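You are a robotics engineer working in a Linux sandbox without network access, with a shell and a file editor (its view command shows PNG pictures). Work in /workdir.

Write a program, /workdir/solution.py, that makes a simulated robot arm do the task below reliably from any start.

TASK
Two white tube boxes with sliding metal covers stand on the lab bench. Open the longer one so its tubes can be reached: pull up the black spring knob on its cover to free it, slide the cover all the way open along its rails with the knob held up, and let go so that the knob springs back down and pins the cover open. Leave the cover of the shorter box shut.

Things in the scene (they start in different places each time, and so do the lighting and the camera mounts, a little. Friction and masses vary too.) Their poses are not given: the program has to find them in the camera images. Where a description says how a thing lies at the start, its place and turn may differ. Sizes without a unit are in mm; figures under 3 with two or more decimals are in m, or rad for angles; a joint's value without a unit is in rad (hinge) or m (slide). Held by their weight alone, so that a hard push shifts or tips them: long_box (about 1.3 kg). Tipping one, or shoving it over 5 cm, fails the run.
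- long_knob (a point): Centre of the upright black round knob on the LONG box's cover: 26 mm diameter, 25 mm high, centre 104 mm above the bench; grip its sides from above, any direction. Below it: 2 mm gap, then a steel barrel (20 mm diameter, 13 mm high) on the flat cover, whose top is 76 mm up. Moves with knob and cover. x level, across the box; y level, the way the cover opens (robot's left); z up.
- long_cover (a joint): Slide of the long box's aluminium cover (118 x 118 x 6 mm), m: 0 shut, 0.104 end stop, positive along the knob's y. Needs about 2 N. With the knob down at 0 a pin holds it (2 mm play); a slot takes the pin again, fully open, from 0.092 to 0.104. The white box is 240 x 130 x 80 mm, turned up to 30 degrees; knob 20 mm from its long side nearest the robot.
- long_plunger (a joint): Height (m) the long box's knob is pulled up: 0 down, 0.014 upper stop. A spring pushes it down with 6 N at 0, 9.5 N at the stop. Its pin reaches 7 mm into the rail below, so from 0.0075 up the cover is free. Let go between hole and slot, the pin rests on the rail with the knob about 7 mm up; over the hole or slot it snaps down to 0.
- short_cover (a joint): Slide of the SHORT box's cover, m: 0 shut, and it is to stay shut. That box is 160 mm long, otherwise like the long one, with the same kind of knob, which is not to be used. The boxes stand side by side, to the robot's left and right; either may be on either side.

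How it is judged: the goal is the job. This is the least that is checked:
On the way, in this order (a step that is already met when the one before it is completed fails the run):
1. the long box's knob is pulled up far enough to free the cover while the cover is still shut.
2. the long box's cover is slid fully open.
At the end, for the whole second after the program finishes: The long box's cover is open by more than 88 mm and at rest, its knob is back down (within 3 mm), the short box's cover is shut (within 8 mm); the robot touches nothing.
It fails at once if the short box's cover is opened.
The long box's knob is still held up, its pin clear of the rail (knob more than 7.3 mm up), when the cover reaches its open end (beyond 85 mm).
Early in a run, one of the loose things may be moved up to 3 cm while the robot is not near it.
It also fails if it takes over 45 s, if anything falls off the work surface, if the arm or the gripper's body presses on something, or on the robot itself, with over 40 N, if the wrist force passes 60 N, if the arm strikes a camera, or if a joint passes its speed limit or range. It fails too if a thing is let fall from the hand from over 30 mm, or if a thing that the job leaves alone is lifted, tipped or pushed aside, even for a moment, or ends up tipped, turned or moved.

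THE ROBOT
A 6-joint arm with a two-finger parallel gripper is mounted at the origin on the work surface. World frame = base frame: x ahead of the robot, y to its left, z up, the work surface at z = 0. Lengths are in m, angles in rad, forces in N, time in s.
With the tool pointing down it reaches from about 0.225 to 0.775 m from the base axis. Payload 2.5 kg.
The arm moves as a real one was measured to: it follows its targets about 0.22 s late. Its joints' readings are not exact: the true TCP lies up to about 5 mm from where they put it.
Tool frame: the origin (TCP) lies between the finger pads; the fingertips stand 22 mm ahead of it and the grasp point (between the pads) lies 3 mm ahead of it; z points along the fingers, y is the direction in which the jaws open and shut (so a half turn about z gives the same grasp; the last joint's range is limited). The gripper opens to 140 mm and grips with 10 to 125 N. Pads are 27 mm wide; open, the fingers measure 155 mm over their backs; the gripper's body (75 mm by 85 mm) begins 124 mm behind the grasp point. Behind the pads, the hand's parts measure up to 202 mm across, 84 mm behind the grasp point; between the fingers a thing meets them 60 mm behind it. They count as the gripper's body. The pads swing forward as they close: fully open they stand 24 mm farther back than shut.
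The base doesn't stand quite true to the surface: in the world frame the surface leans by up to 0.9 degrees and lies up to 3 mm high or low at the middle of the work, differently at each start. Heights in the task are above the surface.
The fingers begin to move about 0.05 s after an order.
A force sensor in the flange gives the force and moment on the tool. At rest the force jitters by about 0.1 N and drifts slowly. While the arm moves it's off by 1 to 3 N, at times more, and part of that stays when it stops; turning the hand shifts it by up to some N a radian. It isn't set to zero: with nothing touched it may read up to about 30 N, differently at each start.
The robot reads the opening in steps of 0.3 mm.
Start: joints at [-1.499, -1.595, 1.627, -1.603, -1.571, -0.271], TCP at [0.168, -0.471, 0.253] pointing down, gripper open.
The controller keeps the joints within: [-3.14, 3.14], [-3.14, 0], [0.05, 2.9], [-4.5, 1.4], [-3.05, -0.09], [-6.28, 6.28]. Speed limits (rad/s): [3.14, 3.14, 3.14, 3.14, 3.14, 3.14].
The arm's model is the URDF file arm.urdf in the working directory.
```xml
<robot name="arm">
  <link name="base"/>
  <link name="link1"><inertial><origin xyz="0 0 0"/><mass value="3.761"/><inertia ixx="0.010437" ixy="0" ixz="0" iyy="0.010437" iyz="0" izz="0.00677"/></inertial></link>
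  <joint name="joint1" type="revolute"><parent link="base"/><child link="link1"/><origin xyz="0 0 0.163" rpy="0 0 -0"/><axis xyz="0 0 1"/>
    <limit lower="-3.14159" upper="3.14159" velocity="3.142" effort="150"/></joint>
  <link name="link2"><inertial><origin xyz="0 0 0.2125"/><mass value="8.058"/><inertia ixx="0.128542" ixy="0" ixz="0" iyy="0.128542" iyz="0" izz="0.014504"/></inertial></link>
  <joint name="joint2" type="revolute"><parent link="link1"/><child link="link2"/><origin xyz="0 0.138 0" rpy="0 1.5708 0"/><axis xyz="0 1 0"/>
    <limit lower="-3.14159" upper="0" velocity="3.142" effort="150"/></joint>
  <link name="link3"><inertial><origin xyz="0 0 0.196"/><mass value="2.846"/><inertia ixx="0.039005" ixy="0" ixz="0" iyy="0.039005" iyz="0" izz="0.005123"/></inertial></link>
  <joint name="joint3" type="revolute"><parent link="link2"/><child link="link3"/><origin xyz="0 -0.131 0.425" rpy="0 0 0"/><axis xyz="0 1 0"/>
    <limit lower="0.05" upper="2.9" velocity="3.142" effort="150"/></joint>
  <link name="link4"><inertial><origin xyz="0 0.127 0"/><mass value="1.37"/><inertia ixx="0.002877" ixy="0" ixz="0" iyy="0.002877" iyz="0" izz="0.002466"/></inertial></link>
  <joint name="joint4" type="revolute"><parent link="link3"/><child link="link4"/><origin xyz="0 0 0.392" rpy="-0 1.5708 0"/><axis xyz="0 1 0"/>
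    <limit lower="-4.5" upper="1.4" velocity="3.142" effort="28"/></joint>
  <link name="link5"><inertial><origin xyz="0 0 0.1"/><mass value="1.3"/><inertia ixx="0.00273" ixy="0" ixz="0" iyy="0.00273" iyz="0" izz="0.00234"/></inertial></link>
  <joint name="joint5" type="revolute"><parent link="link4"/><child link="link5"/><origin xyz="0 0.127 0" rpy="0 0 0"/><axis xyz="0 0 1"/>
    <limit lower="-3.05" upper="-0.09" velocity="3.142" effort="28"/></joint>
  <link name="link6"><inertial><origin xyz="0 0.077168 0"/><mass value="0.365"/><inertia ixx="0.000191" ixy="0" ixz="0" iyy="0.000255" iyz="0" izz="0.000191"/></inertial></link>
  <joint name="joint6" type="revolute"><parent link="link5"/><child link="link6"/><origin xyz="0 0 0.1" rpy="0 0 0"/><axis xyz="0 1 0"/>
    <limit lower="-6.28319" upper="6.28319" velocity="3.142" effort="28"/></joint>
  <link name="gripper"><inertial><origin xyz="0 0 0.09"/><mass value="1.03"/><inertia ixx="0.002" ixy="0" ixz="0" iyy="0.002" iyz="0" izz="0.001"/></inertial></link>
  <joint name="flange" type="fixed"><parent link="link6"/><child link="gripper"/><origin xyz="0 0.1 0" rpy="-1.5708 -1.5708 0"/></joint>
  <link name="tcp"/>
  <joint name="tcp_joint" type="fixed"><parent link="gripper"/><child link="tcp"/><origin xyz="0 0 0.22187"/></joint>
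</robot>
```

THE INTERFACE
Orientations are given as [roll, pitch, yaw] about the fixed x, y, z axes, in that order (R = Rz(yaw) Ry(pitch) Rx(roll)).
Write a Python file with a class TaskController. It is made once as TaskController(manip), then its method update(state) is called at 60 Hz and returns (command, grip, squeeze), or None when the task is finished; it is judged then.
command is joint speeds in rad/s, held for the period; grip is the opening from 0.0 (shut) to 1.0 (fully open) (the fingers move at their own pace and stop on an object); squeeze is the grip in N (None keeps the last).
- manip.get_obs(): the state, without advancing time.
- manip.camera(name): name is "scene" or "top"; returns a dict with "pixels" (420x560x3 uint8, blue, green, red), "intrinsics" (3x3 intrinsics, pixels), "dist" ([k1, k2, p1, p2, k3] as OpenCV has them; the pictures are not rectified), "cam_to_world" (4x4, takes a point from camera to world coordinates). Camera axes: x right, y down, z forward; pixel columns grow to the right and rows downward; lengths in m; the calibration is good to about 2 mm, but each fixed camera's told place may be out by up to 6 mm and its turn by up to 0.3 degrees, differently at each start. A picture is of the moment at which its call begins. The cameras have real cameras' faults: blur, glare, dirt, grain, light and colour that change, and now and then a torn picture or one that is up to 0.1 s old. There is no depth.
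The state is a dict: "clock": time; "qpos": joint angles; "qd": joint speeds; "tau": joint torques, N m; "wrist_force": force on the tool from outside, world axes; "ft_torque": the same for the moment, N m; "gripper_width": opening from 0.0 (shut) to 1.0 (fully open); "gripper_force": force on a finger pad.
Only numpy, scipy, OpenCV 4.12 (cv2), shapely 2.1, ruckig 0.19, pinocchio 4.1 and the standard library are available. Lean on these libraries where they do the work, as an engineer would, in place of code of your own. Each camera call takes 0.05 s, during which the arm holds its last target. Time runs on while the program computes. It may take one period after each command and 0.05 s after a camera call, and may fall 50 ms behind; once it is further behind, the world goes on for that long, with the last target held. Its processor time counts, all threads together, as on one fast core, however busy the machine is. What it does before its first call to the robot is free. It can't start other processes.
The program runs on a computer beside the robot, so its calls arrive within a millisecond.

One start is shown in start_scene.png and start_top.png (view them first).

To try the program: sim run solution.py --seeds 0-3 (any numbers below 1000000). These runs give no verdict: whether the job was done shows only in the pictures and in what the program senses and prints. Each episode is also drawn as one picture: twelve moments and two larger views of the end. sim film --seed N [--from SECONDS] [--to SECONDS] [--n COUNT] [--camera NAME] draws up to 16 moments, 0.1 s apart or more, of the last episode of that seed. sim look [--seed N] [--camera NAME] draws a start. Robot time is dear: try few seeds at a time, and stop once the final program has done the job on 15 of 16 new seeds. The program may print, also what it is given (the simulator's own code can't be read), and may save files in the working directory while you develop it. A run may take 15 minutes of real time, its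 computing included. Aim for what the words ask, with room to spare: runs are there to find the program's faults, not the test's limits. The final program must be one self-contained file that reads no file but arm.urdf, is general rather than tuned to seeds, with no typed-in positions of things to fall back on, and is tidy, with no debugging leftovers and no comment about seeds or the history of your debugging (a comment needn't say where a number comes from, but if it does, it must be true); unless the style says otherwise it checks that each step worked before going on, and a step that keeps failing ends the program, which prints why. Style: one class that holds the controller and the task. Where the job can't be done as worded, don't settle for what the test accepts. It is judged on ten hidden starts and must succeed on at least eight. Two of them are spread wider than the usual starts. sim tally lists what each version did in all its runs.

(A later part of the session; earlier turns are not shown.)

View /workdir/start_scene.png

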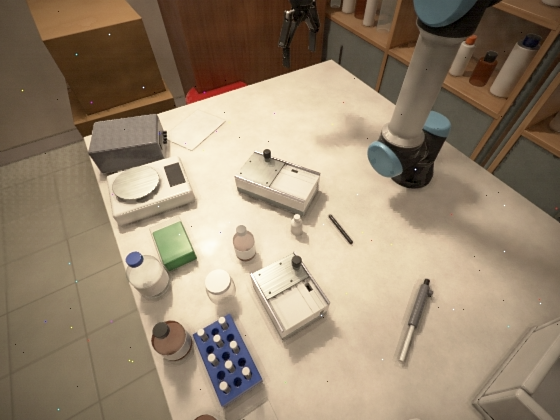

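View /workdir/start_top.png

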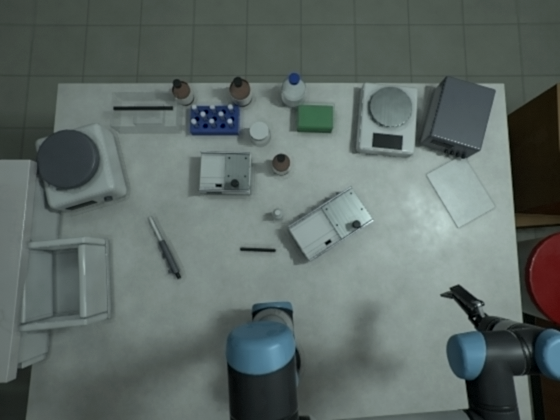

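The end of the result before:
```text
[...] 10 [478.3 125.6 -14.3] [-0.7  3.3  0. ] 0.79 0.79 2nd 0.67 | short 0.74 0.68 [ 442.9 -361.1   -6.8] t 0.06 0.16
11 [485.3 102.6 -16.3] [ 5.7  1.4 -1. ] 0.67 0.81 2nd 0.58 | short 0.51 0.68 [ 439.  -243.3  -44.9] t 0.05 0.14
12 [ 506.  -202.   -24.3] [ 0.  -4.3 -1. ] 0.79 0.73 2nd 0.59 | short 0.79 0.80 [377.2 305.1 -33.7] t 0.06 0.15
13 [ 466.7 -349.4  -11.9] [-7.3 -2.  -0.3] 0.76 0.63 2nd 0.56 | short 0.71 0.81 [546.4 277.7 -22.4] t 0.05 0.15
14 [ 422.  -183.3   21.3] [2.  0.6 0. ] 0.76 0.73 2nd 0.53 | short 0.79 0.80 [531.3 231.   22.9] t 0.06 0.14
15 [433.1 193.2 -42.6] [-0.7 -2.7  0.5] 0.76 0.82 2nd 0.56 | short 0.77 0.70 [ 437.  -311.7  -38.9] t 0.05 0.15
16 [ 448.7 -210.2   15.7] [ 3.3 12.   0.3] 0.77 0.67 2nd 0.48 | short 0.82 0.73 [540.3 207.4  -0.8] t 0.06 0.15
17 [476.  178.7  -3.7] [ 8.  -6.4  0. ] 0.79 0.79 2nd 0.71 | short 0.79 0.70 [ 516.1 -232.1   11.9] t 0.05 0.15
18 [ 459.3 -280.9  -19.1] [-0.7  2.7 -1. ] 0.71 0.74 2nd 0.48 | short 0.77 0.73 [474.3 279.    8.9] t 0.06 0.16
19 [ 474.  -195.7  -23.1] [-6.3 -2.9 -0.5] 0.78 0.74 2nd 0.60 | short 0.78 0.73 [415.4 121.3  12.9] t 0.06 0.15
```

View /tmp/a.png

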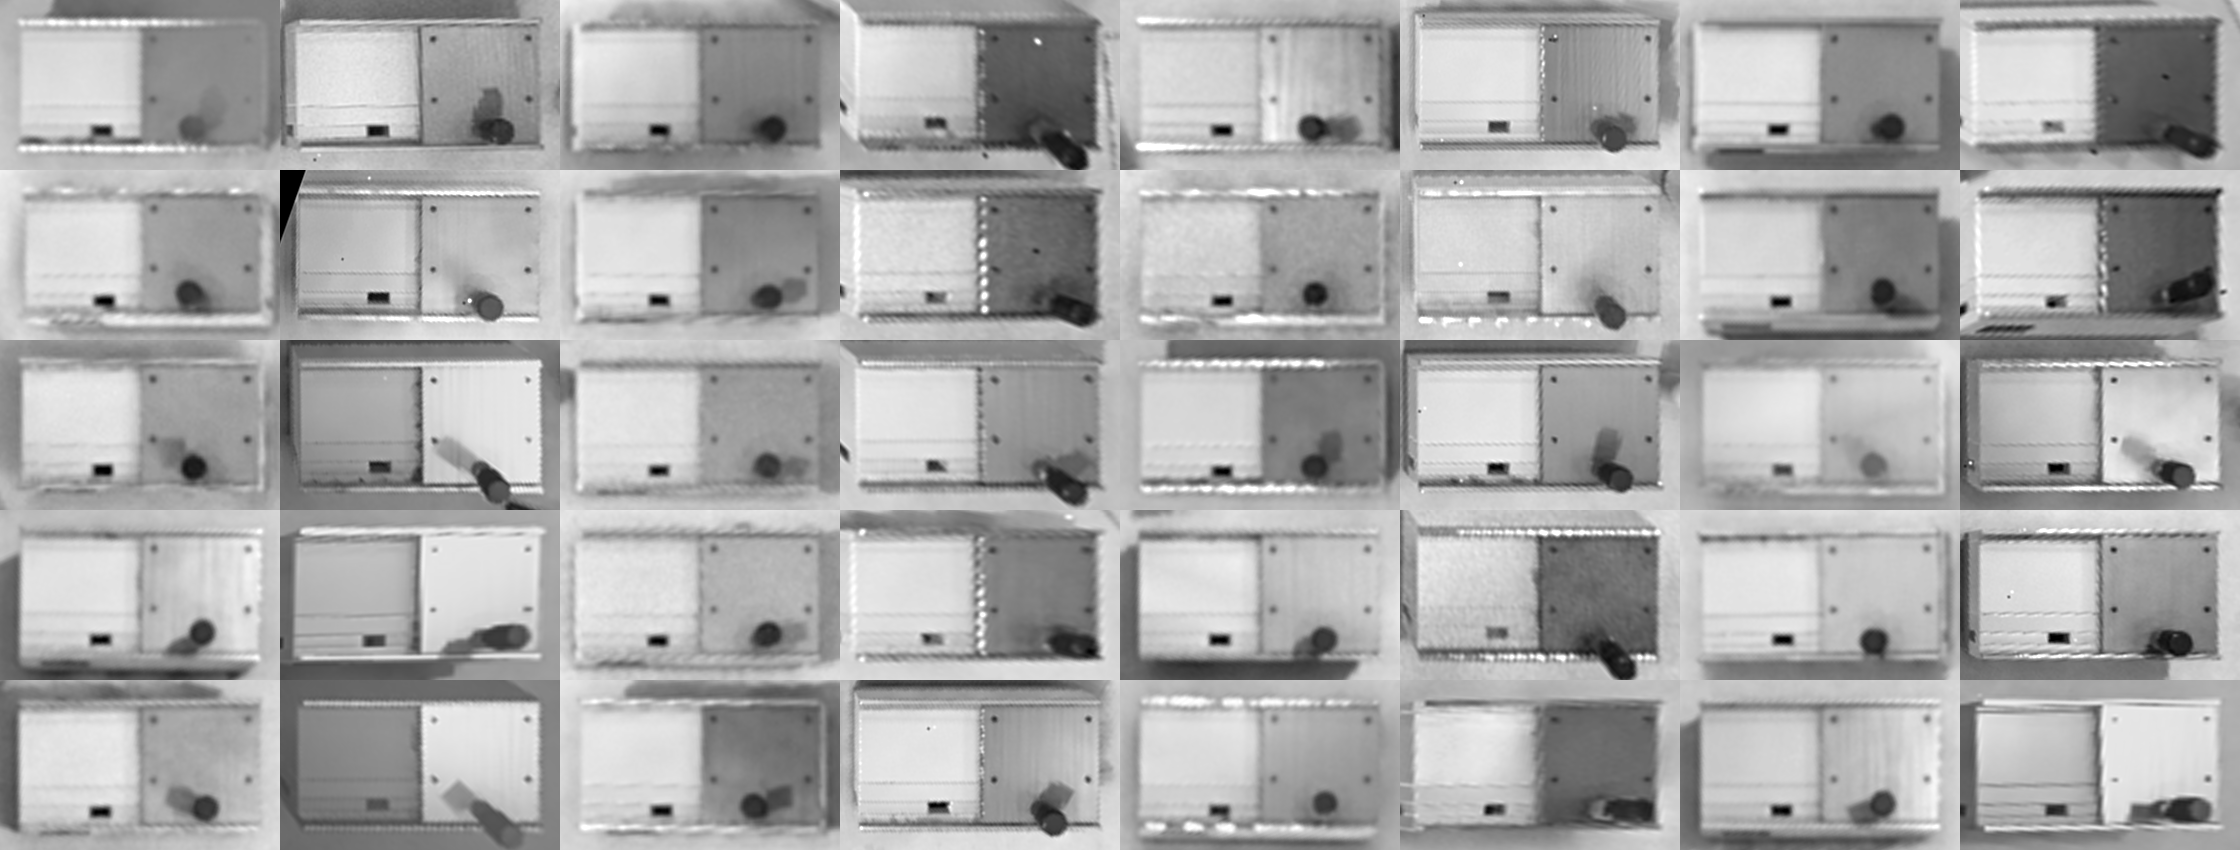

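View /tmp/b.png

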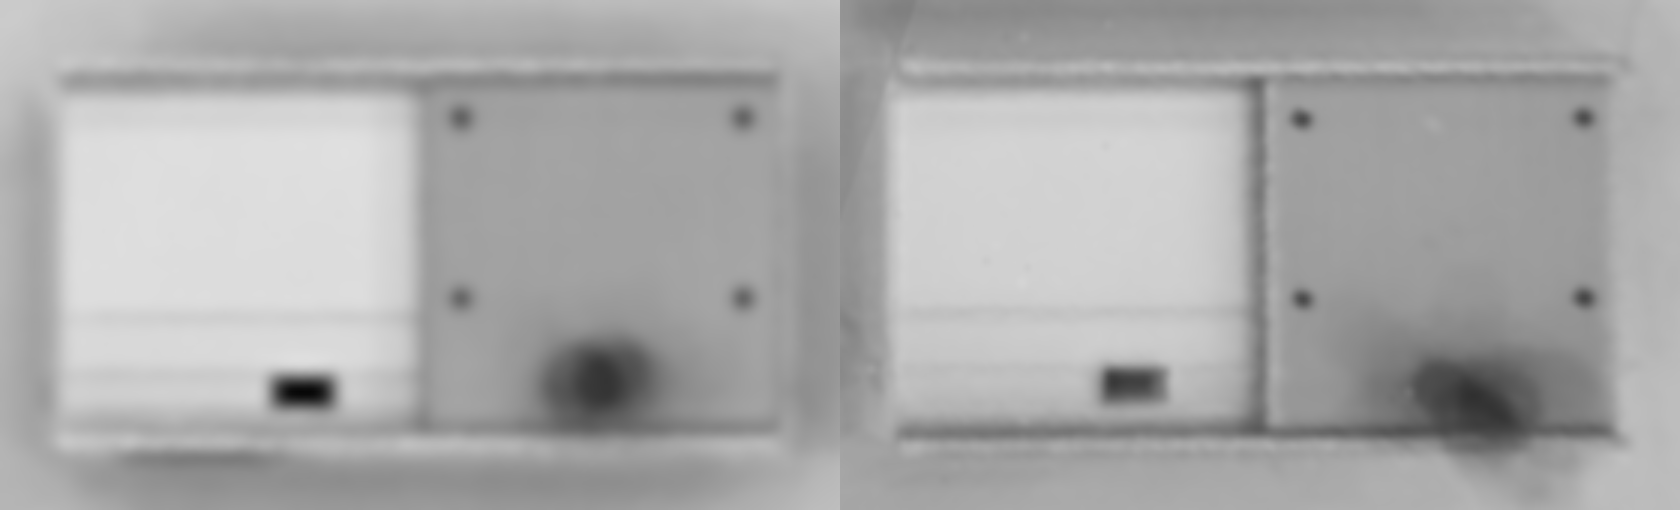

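```bash
cd /workdir; cat > solution.py <<'E'
"""Open the long tube box: pull up its spring knob, slide the cover open, let go.

The cameras give the box's pose to about a centimetre. The knob's exact place is
then found by touch, so that gripping it does not drag the box about.
"""
import cv2
import numpy as np
import pinocchio as pin
from ruckig import InputParameter, Ruckig, Trajectory
from scipy import ndimage

DT = 1 / 60
UP = np.array([0.0, 0.0, 1.0])

# The long box in its knob's frame (x across, y the way the cover opens), cover shut.
KNOB_DIAMETER = 0.026
KNOB_TOP = 0.1165
COVER_TOP = 0.076
TRAVEL = 0.104
SLOT = [(0.0, 0.098)]
SCREWS = [(x, y) for x in (0.031, 0.091) for y in (-0.047, 0.047)]
RAILS = [(x, y) for x in (-0.017, 0.107) for y in np.linspace(-0.05, 0.17, 12)]
CROSS_EDGES = [(x, y) for y in (-0.06, 0.059, 0.18) for x in np.linspace(0.015, 0.095, 6)]

# The plan view of the bench in which the box is searched for.
CELL = 0.002
PLAN_ORIGIN = np.array([0.10, -0.70])
PLAN_SHAPE = (375, 700)
YAWS = np.radians(np.arange(-74, 75, 2.0))
MIN_MATCH = 0.5

# The hand. Heights are those of the TCP.
FULL_OPENING = 0.140
CLEAR_OPENING = 0.064
FINGERTIP = 0.022
TRANSIT_Z = 0.27
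HOVER_Z = 0.19
GRIP_DEPTH = 0.024
LIFT = 0.011
LIGHT_SQUEEZE = 10.0
FIRM_SQUEEZE = 60.0
ATTEMPTS = 3


class StepFailed(Exception):
    """A step's check did not pass."""


class TaskController:
    """Runs the task as a generator that yields one joint-speed command per period."""

    def __init__(self, manip):
        cv2.setNumThreads(1)
        self.model = pin.buildModelFromUrdf("arm.urdf")
        self.data = self.model.createData()
        self.tcp_frame = self.model.getFrameId("tcp")
        self.manip = manip
        self.state = manip.get_obs()
        self.q_target = np.array(self.state["qpos"])
        self.home = self.tool_pose(self.q_target)
        self.target = self.home.copy()
        self.opening = FULL_OPENING
        self.squeeze = LIGHT_SQUEEZE
        self.steps = self.run()

    def update(self, state):
        self.state = state
        command = next(self.steps, None)
        if command is None:
            return None
        return command, self.opening / FULL_OPENING, self.squeeze

    # ------------------------------------------------------------------ task

    def run(self):
        try:
            yield from self.open_box()
        except StepFailed as failure:
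            print("failed", failure)

    def open_box(self):
        box, scene_fit = self.find_box()
        knob, yaw = box[:2], box[2]
        along = np.array([-np.sin(yaw), np.cos(yaw), 0.0])
        turn = yaw + np.pi * np.round((self.home[3] - yaw) / np.pi)
        self.opening = 0.0
        yield from self.move([*knob, TRANSIT_Z, turn], 0.5)
        yield from self.move([*knob, HOVER_Z, turn], 0.2)
        yield from self.wait(0.3)
        print(self.state["clock"], box, scene_fit, self.match_box([self.survey("scene")]))
        top = yield from self.feel_knob_top()
        print(self.state["clock"], "top", top)
        yield from self.set_opening(CLEAR_OPENING)
        yield from self.move_freely([*knob, top - GRIP_DEPTH, turn], 0.04)
        yield from self.centre_on_knob()
        yield from self.set_opening(0.05)
        yield from self.move_freely(self.target + [0, 0, 0, np.pi / 2], 0.04)
        yield from self.centre_on_knob()
        self.squeeze = FIRM_SQUEEZE
        yield from self.ramp_opening(0.02, 0.02)
        self.opening = 0
        yield from self.wait(0.5)
        print(self.state["clock"], "lift")
        yield from self.move(self.target + [0, 0, LIFT, 0], 0.01)
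        yield from self.wait(0.6)
        print(self.state["clock"], "slide")
        yield from self.move(self.target + [*(along * (TRAVEL + 0.002)), 0], 0.04)
        yield from self.wait(0.6)
        print(self.state["clock"], "release")
        yield from self.set_opening(0.05)
        yield from self.move([*self.target[:2], top + 0.02, self.target[3]], 0.1)
        yield from self.set_opening(0.0)
        top2 = yield from self.feel_knob_top()
        print(self.state["clock"], "top", top2 - top)
        yield from self.move([*self.target[:2], TRANSIT_Z, self.target[3]], 0.2)
        yield from self.wait(0.3)

    def feel_knob_top(self):
        """Touch the knob with the shut fingertips; return the TCP height at the touch."""
        nominal = KNOB_TOP + FINGERTIP
        x, y, z, turn = self.target
        yield from self.move([x, y, min(z, nominal + 0.016), turn], 0.1)
        rest = yield from self.force_at_rest()
        touched = yield from self.move([x, y, nominal - 0.016, turn], 0.01,
                                       until=lambda: self.force[2] - rest[2] > 3.0)
        if not touched:
            raise StepFailed("the fingertips did not meet the knob")
        top = self.tool_pose(self.state["qpos"])[2]
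        yield from self.move([x, y, top + 0.008, turn], 0.1)
        yield from self.wait(0.2)
        return top

    def centre_on_knob(self):
        """Close slowly until a pad meets the knob, then centre the jaws on it."""
        turn = self.target[3]
        jaw_axis = np.array([np.sin(turn), -np.cos(turn), 0.0])
        rest = yield from self.force_at_rest()

        def push():
            return (self.force - rest) @ jaw_axis

        touched = yield from self.ramp_opening(
            KNOB_DIAMETER - 0.006, 0.02,
            until=lambda: abs(push()) > 1.0 or self.state["gripper_force"] > 3.0)
        if not touched:
            raise StepFailed("the knob is not between the pads")
        offset = np.sign(push()) * max(self.width - KNOB_DIAMETER, 0.0) / 2
        print(self.state["clock"], "centre", offset, push(), self.width, self.state["gripper_force"])
        self.opening = self.width + 0.003
        yield from self.move(self.target + [*(offset * jaw_axis), 0], 0.04)
        yield from self.wait(0.3)

    # ---------------------------------------------------------------- vision

    def find_box(self):
        """Return the long box's pose (knob x, knob y, yaw) and the scene camera's own fit."""
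        poses, scores = self.match_box([self.survey("top"), self.survey("scene")])
        if scores.mean() < MIN_MATCH:
            raise StepFailed("the long box was not recognised")
        return np.average(poses, axis=0, weights=scores ** 2), poses[1]

    def survey(self, camera):
        """Return plan-view maps of dark spots and edge directions seen by a camera."""
        shots = [self.manip.camera(camera) for _ in range(3)]
        grey = np.median([cv2.cvtColor(s["pixels"], cv2.COLOR_BGR2GRAY) for s in shots], axis=0)
        image = np.log(grey + 8.0).astype(np.float32)
        world_to_camera = np.linalg.inv(shots[0]["cam_to_world"])[:3]

        def plan_view(z):
            cell_to_world = [[0, CELL, PLAN_ORIGIN[0]], [CELL, 0, PLAN_ORIGIN[1]], [0, 0, z], [0, 0, 1]]
            u, v = cv2.initUndistortRectifyMap(
                shots[0]["intrinsics"], shots[0]["dist"], np.linalg.inv(world_to_camera @ cell_to_world),
                np.eye(3), PLAN_SHAPE[::-1], cv2.CV_32FC1)
            return cv2.remap(image, u, v, cv2.INTER_CUBIC, borderMode=cv2.BORDER_REPLICATE)

        def dark_spots(view, size, contrast):
            sigma = size / CELL
            smooth = cv2.GaussianBlur(view, (0, 0), sigma)
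            a, b, c = (cv2.Sobel(smooth, -1, i, 2 - i, scale=sigma ** 2 / 4) for i in range(3))
            least_curvature = np.maximum((a + c) / 2 - np.hypot((a - c) / 2, b), 0)
            return least_curvature / (least_curvature + contrast)

        deck = plan_view(COVER_TOP)
        smooth = cv2.GaussianBlur(deck, (0, 0), 0.8)
        gx, gy = cv2.Sobel(smooth, -1, 0, 1, scale=1 / 8), cv2.Sobel(smooth, -1, 1, 0, scale=1 / 8)
        xx, xy, yy = (cv2.GaussianBlur(m, (0, 0), 1.3) for m in (gx * gx, gx * gy, gy * gy))
        energy = xx + yy + 0.015 ** 2
        return {"knob": dark_spots(plan_view(KNOB_TOP - 0.008), 0.009, 0.08),
                "slot": dark_spots(plan_view(COVER_TOP - 0.006), 0.006, 0.08),
                "screw": dark_spots(deck, 0.003, 0.025),
                "edge_cos": (xx - yy) / energy,
                "edge_sin": 2 * xy / energy}

    @staticmethod
    def score(maps, poses):
        """How well the shut long box fits the maps at each pose; 1 at best."""
        x, y, yaw = poses.T
        cos, sin = np.cos(yaw), np.sin(yaw)

        def sample(name, points):
            px, py = np.array(points).T[:, :, None]
            cells = [(x + cos * px - sin * py - PLAN_ORIGIN[0]) / CELL,
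                     (y + sin * px + cos * py - PLAN_ORIGIN[1]) / CELL]
            return ndimage.map_coordinates(maps[name], cells, order=1).mean(axis=0)

        def lengthwise(points):
            return sample("edge_cos", points) * np.cos(2 * yaw) + sample("edge_sin", points) * np.sin(2 * yaw)

        return (sample("knob", [(0, 0)]) + sample("slot", SLOT) + 2 * sample("screw", SCREWS)
                + lengthwise(RAILS) - lengthwise(CROSS_EDGES)) / 6

    def match_box(self, views):
        """Return each view's pose and score for the box that fits all the views best."""
        fits = [[self.refine(maps, guess) for maps in views]
                for source in views for guess in self.guesses(source)]
        poses, scores = zip(*max(fits, key=lambda fit: sum(score for _, score in fit)))
        return np.array(poses), np.array(scores)

    def guesses(self, maps):
        """Try the strongest spots as the knob or the slot at every yaw; return the best poses."""
        poses = []
        for name, along in (("knob", 0.0), ("slot", SLOT[0][1])):
            spots = maps[name]
            peaks = np.argwhere(spots == cv2.dilate(spots, np.ones((7, 7))))
            strongest = peaks[np.argsort(-spots[tuple(peaks.T)])[:80]]
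            for x, y in PLAN_ORIGIN + CELL * strongest:
                poses.append(np.c_[x + along * np.sin(YAWS), y - along * np.cos(YAWS), YAWS])
        scores = self.score(maps, np.vstack(poses)).reshape(len(poses), -1)
        return [poses[i][scores[i].argmax()] for i in np.argsort(-scores.max(axis=1))[:4]]

    def refine(self, maps, pose):
        """Return the best pose near the given one, and its score."""
        offsets = np.mgrid[-3:4, -3:4, -3:4].reshape(3, -1).T * [1, 1, 7]
        for step in (0.004, 0.0015, 0.0005):
            poses = pose + step * offsets
            scores = self.score(maps, poses)
            pose = poses[scores.argmax()]
        return pose, scores.max()

    # ---------------------------------------------------------------- motion

    @property
    def force(self):
        return np.asarray(self.state["wrist_force"])

    @property
    def width(self):
        return self.state["gripper_width"] * FULL_OPENING

    def tool_pose(self, q):
        """Return the TCP's x, y, z and its turn about the vertical."""
        pin.framesForwardKinematics(self.model, self.data, np.asarray(q))
        tcp = self.data.oMf[self.tcp_frame]
        return np.array([*tcp.translation, np.arctan2(tcp.rotation[1, 0], tcp.rotation[0, 0])])

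    def command_for(self, pose):
        """Return the joint speeds that take the arm's target to a tool-down pose in one period."""
        rotation = pin.rpy.rpyToMatrix(np.pi, 0.0, pose[3])
        q = self.q_target.copy()
        for _ in range(3):
            jacobian = pin.computeFrameJacobian(self.model, self.data, q, self.tcp_frame, pin.LOCAL_WORLD_ALIGNED)
            tcp = pin.updateFramePlacement(self.model, self.data, self.tcp_frame)
            error = np.r_[pose[:3] - tcp.translation, pin.log3(rotation @ tcp.rotation.T)]
            q += np.linalg.solve(jacobian, error)
        command = np.clip((q - self.q_target) / DT, -2.5, 2.5)
        self.q_target += command * DT
        self.target = np.array(pose)
        return command

    def move(self, goal, speed, until=lambda: False):
        """Move the target in a straight line; return True if `until` ended the move."""
        start = self.target
        span = np.asarray(goal) - start
        distance, angle = max(np.linalg.norm(span[:3]), 1e-4), max(abs(span[3]), 1e-4)
        progress = InputParameter(1)
        progress.target_position = [1.0]
        progress.max_velocity = [min(speed / distance, 1.5 / angle)]
        progress.max_acceleration = [min(min(8 * speed, 1.0) / distance, 4.0 / angle)]
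        progress.max_jerk = [10 * progress.max_acceleration[0]]
        trajectory = Trajectory(1)
        Ruckig(1).calculate(progress, trajectory)
        for time in np.arange(DT, trajectory.duration + DT, DT):
            if until():
                return True
            yield self.command_for(start + span * trajectory.at_time(min(time, trajectory.duration))[0][0])
        return False

    def move_freely(self, goal, speed):
        """Move near the box where nothing should be touched."""
        rest = yield from self.force_at_rest(settle=0.0)
        if (yield from self.move(goal, speed, until=lambda: np.linalg.norm(self.force - rest) > 8.0)):
            raise StepFailed("the hand met something unexpected")

    def wait(self, seconds):
        for _ in range(round(seconds / DT)):
            yield np.zeros(6)

    def force_at_rest(self, settle=0.45):
        yield from self.wait(settle)
        readings = []
        for _ in range(6):
            readings.append(self.force)
            yield from self.wait(DT)
        return np.mean(readings, axis=0)

    def set_opening(self, opening):
        self.opening = opening
        for _ in range(round(2.0 / DT)):
            if abs(self.width - opening) < 0.002:
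                return
            yield from self.wait(DT)
        raise StepFailed("the fingers did not reach their opening")

    def ramp_opening(self, opening, speed, until=lambda: False):
        """Close the fingers slowly; return True if `until` stopped them."""
        for self.opening in np.arange(self.opening, opening, -speed * DT):
            if until():
                return True
            yield from self.wait(DT)
        return False
E
cat > wrap.txt <<'E'

import pickle, hashlib
_Base = TaskController
class TaskController(_Base):
    def __init__(s, m):
        super().__init__(m); s.log=[]; s.first=None
    def update(s, st):
        r=super().update(st)
        s.log.append(np.r_[st['clock'],s.tool_pose(st['qpos']),s.target,st['wrist_force'],st['ft_torque'],s.width,s.opening,st['gripper_force']])
        if r is None:
            d={'log':np.array(s.log),'top':[s.manip.camera('top')],'scene':[s.manip.camera('scene') for _ in range(3)]}
            h=hashlib.md5(np.asarray(d['top'][0]['cam_to_world']).tobytes()).hexdigest()[:6]
            pickle.dump(d,open(f'data/run_{h}.pkl','wb')); print('ID',h)
        return r
E
cat > plot.py <<'E'
import sys,pickle,cv2,numpy as np
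def plot(h,t0=4,t1=99,W=1700,H=190):
    L=pickle.load(open(f'data/run_{h}.pkl','rb'))['log']; L=L[(L[:,0]>t0)&(L[:,0]<t1)]; t=L[:,0]
    a=L[-1,8]; R=np.array([[np.cos(a),np.sin(a),0],[np.sin(a),-np.cos(a),0],[0,0,1]])
    F=(L[:,9:12]-L[0,9:12])@R.T; M=(L[:,12:15]-L[0,12:15])@R.T
    P=((L[:,1:4]-L[0,1:4])@R.T)*1e3
    panels=[('F toolx(r) jaw(g) z(b)',F),('M',M),('z',np.c_[L[:,3],L[:,7]].clip(0,.16)*1e3),('xy',P[:,:2]),('width,cmd,gf',np.c_[L[:,15:17]*1e3,L[:,17]])]
    out=[]
    for n,Y in panels:
        h_=H*2 if n[0]=='F' else H
        im=np.full((h_,W,3),255,np.uint8); lo,hi=Y.min(),Y.max()+1e-6
        X=lambda x:(x-t[0])/(t[-1]-t[0])*(W-60)+55; V=lambda y:h_-8-(y-lo)/(hi-lo)*(h_-16)
        st=min([s for s in(.01,.02,.05,.1,.2,.5,1,2,5,10,20,50) if (hi-lo)/s<h_/20])
        for y in np.arange(np.ceil(lo/st)*st,hi,st):
            cv2.line(im,(50,int(V(y))),(W,int(V(y))),(225,)*3);cv2.putText(im,'%.4g'%round(y,3),(0,int(V(y))+4),0,.4,(0,0,0))
        for x in np.arange(np.ceil(t[0]),t[-1]):
            cv2.line(im,(int(X(x)),0),(int(X(x)),h_),(225,)*3);cv2.putText(im,'%d'%x,(int(X(x)),h_-2),0,.4,(0,0,0))
        for y,c in zip(Y.T,((0,0,255),(0,160,0),(255,0,0))): cv2.polylines(im,[np.c_[X(t),V(y)].astype(np.int32)],False,c,1,cv2.LINE_AA)
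        cv2.putText(im,n,(60,14),0,.5,(0,0,0)); out.append(im)
    return np.vstack(out)
if __name__=='__main__': cv2.imwrite('/tmp/p.png',plot(sys.argv[1],*map(float,sys.argv[2:])))
E
cat solution.py wrap.txt > dev.py; time sim run dev.py --seeds 0; python3 plot.py f6d957; ls pics
```

View /tmp/p.png

```text
seed 0: ran (13.52 s, 0.15 s of it while the program computed)
  peaks (forces smoothed over 0.04 s; joint_speed as a share of its limit): {'wrist_N': 16.66, 'joint_speed': 0.47}
  printed:
    3.45 [ 0.49708243  0.13209767 -0.5773891 ] [ 0.49206791  0.12989129 -0.58300536] (array([[ 0.4921991 ,  0.12925432, -0.57941195]]), array([0.79600194]))
    6.4167 top 0.14634902590988708
    9.9333 centre -0.0046505 -1.0960638318007618 0.035301 0.5539226916152984
    failed the hand met something unexpected
    ID f6d957
seed 0 drawn, picture: /workdir/pics/film_21_0.png
1 run
film_21_0.png
look_1.png

real	0m19.443s
user	0m0.020s
sys	0m0.007s
```

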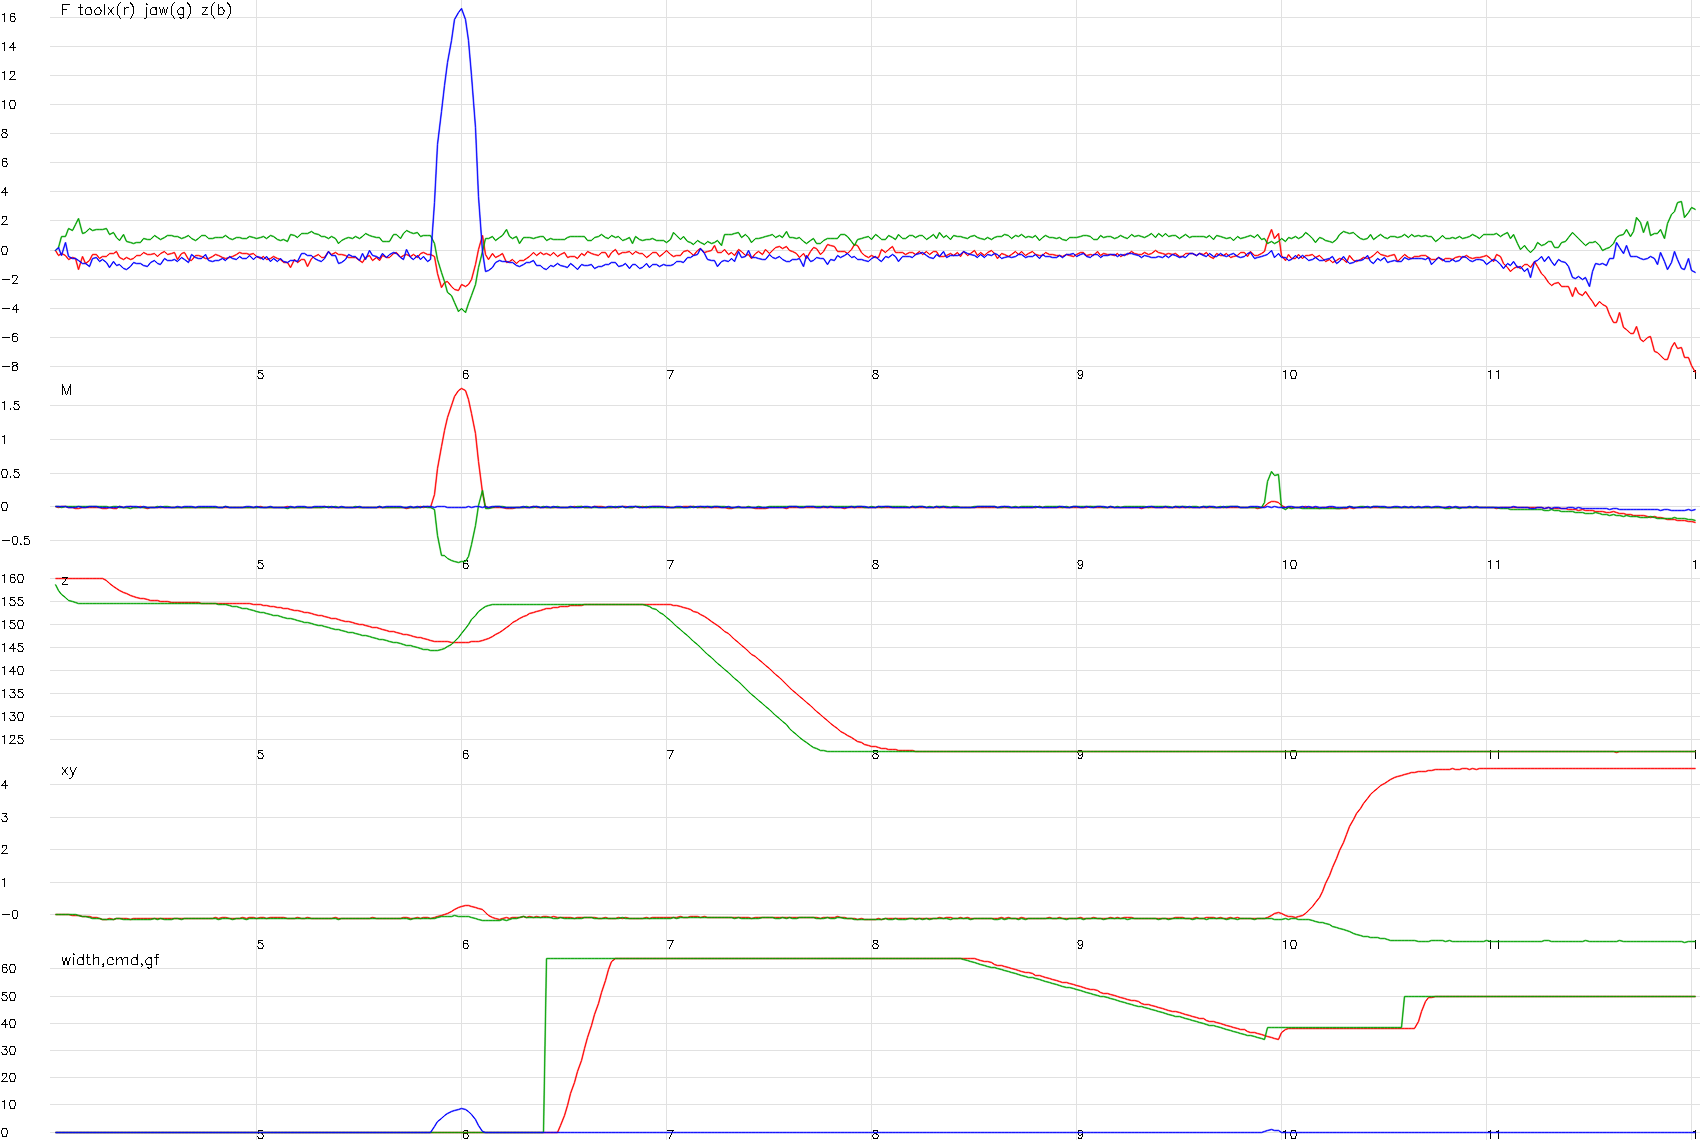

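```bash
cd /workdir; python3 - <<'E'
s=open('solution.py').read()
s=s.replace('''        rest = yield from self.force_at_rest(settle=0.0)
        if (yield from self.move(goal, speed, until=lambda: np.linalg.norm(self.force - rest) > 8.0)):''','''        if (yield from self.move(goal, speed, until=lambda: self.state["gripper_force"] > 1.0)):''')
open('solution.py','w').write(s)
E
cat solution.py wrap.txt > dev.py; time sim run dev.py --seeds 0; python3 plot.py f6d957 11; ls pics
```

View /tmp/p.png

```text
seed 0: ran (27.17 s, 0.15 s of it while the program computed)
  peaks (forces smoothed over 0.04 s; joint_speed as a share of its limit): {'wrist_N': 16.66, 'joint_speed': 0.47}
  printed:
    3.45 [ 0.49708243  0.13209767 -0.5773891 ] [ 0.49206791  0.12989129 -0.58300536] (array([[ 0.4921991 ,  0.12925432, -0.57941195]]), array([0.79600194]))
    6.4167 top 0.14634902590988708
    9.85 centre -0.004363500000000001 -1.7255066213066403 0.034727 0.7539846793224569
    13.6833 centre 0.003072 1.2079559914719988 0.032144 0.5594484958783141
    15.5667 lift
    17.5 slide
    20.9833 release
    24.4833 top 0.001024367054937081
    ID f6d957
seed 0 drawn, picture: /workdir/pics/film_22_0.png
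1 run
film_21_0.png
film_22_0.png
look_1.png

real	0m33.274s
user	0m0.026s
sys	0m0.006s
```

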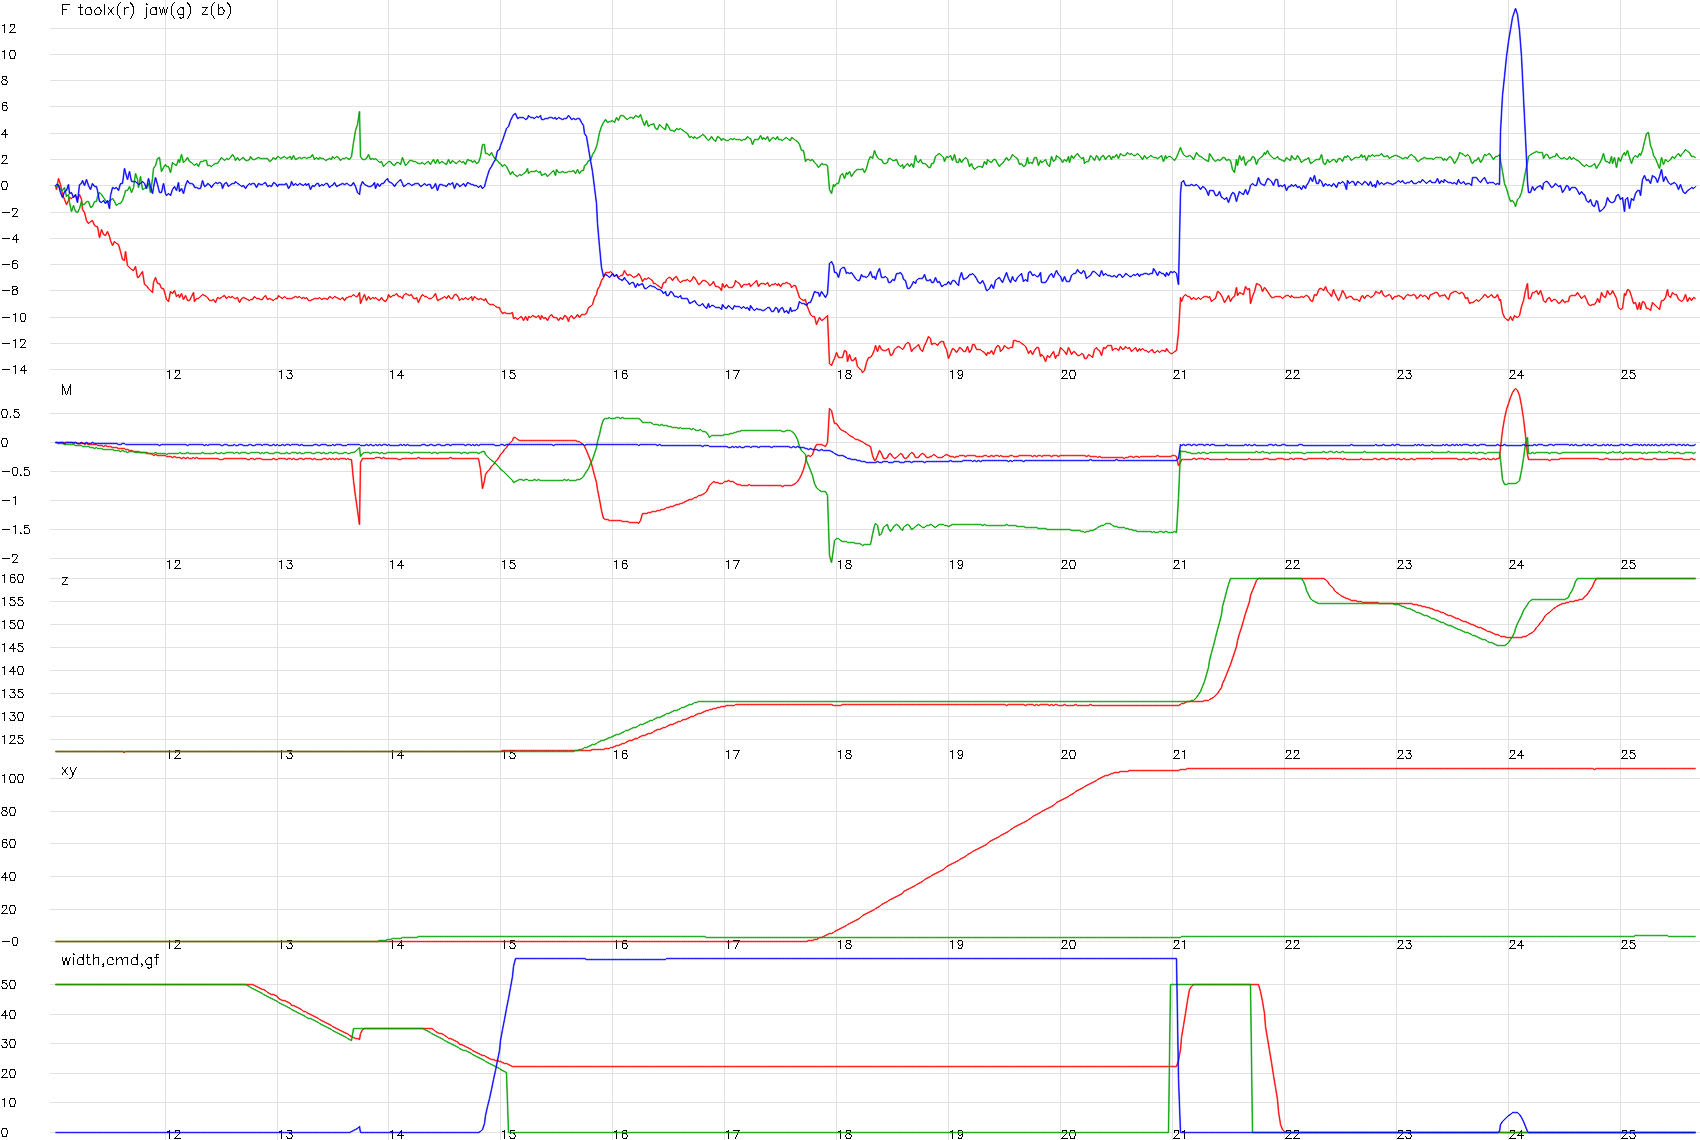

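View /workdir/pics/film_22_0.png

```bash
cd /workdir; sim film --seed 0 --from 15 --to 21 --n 6 --camera scene; python3 plot.py f6d957 14.5 19
```

View /tmp/p.png

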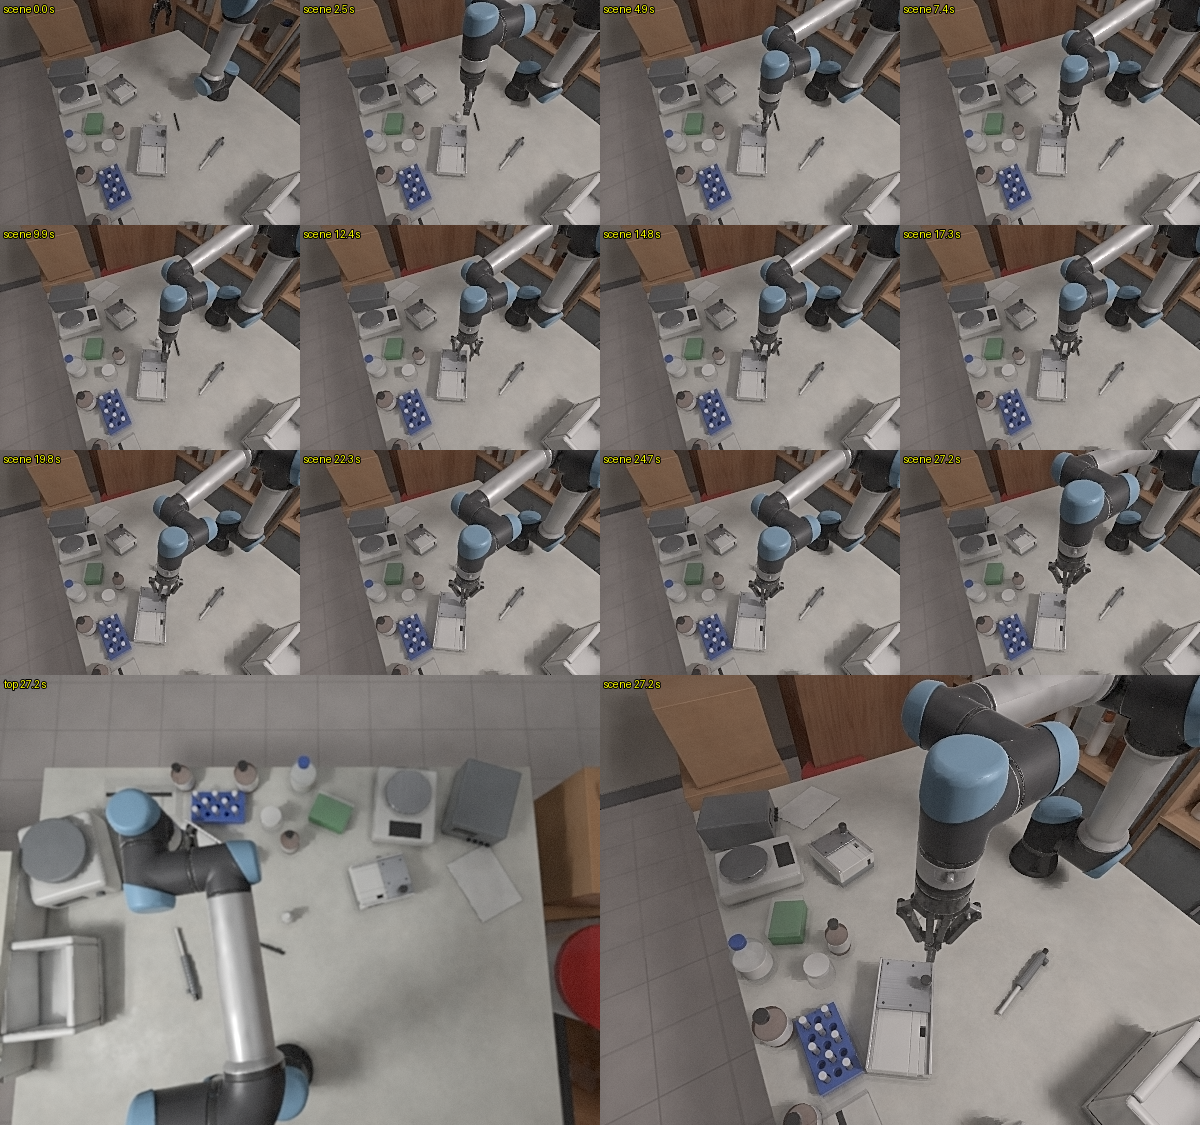

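```text
picture: /workdir/pics/part_0_0.png
```

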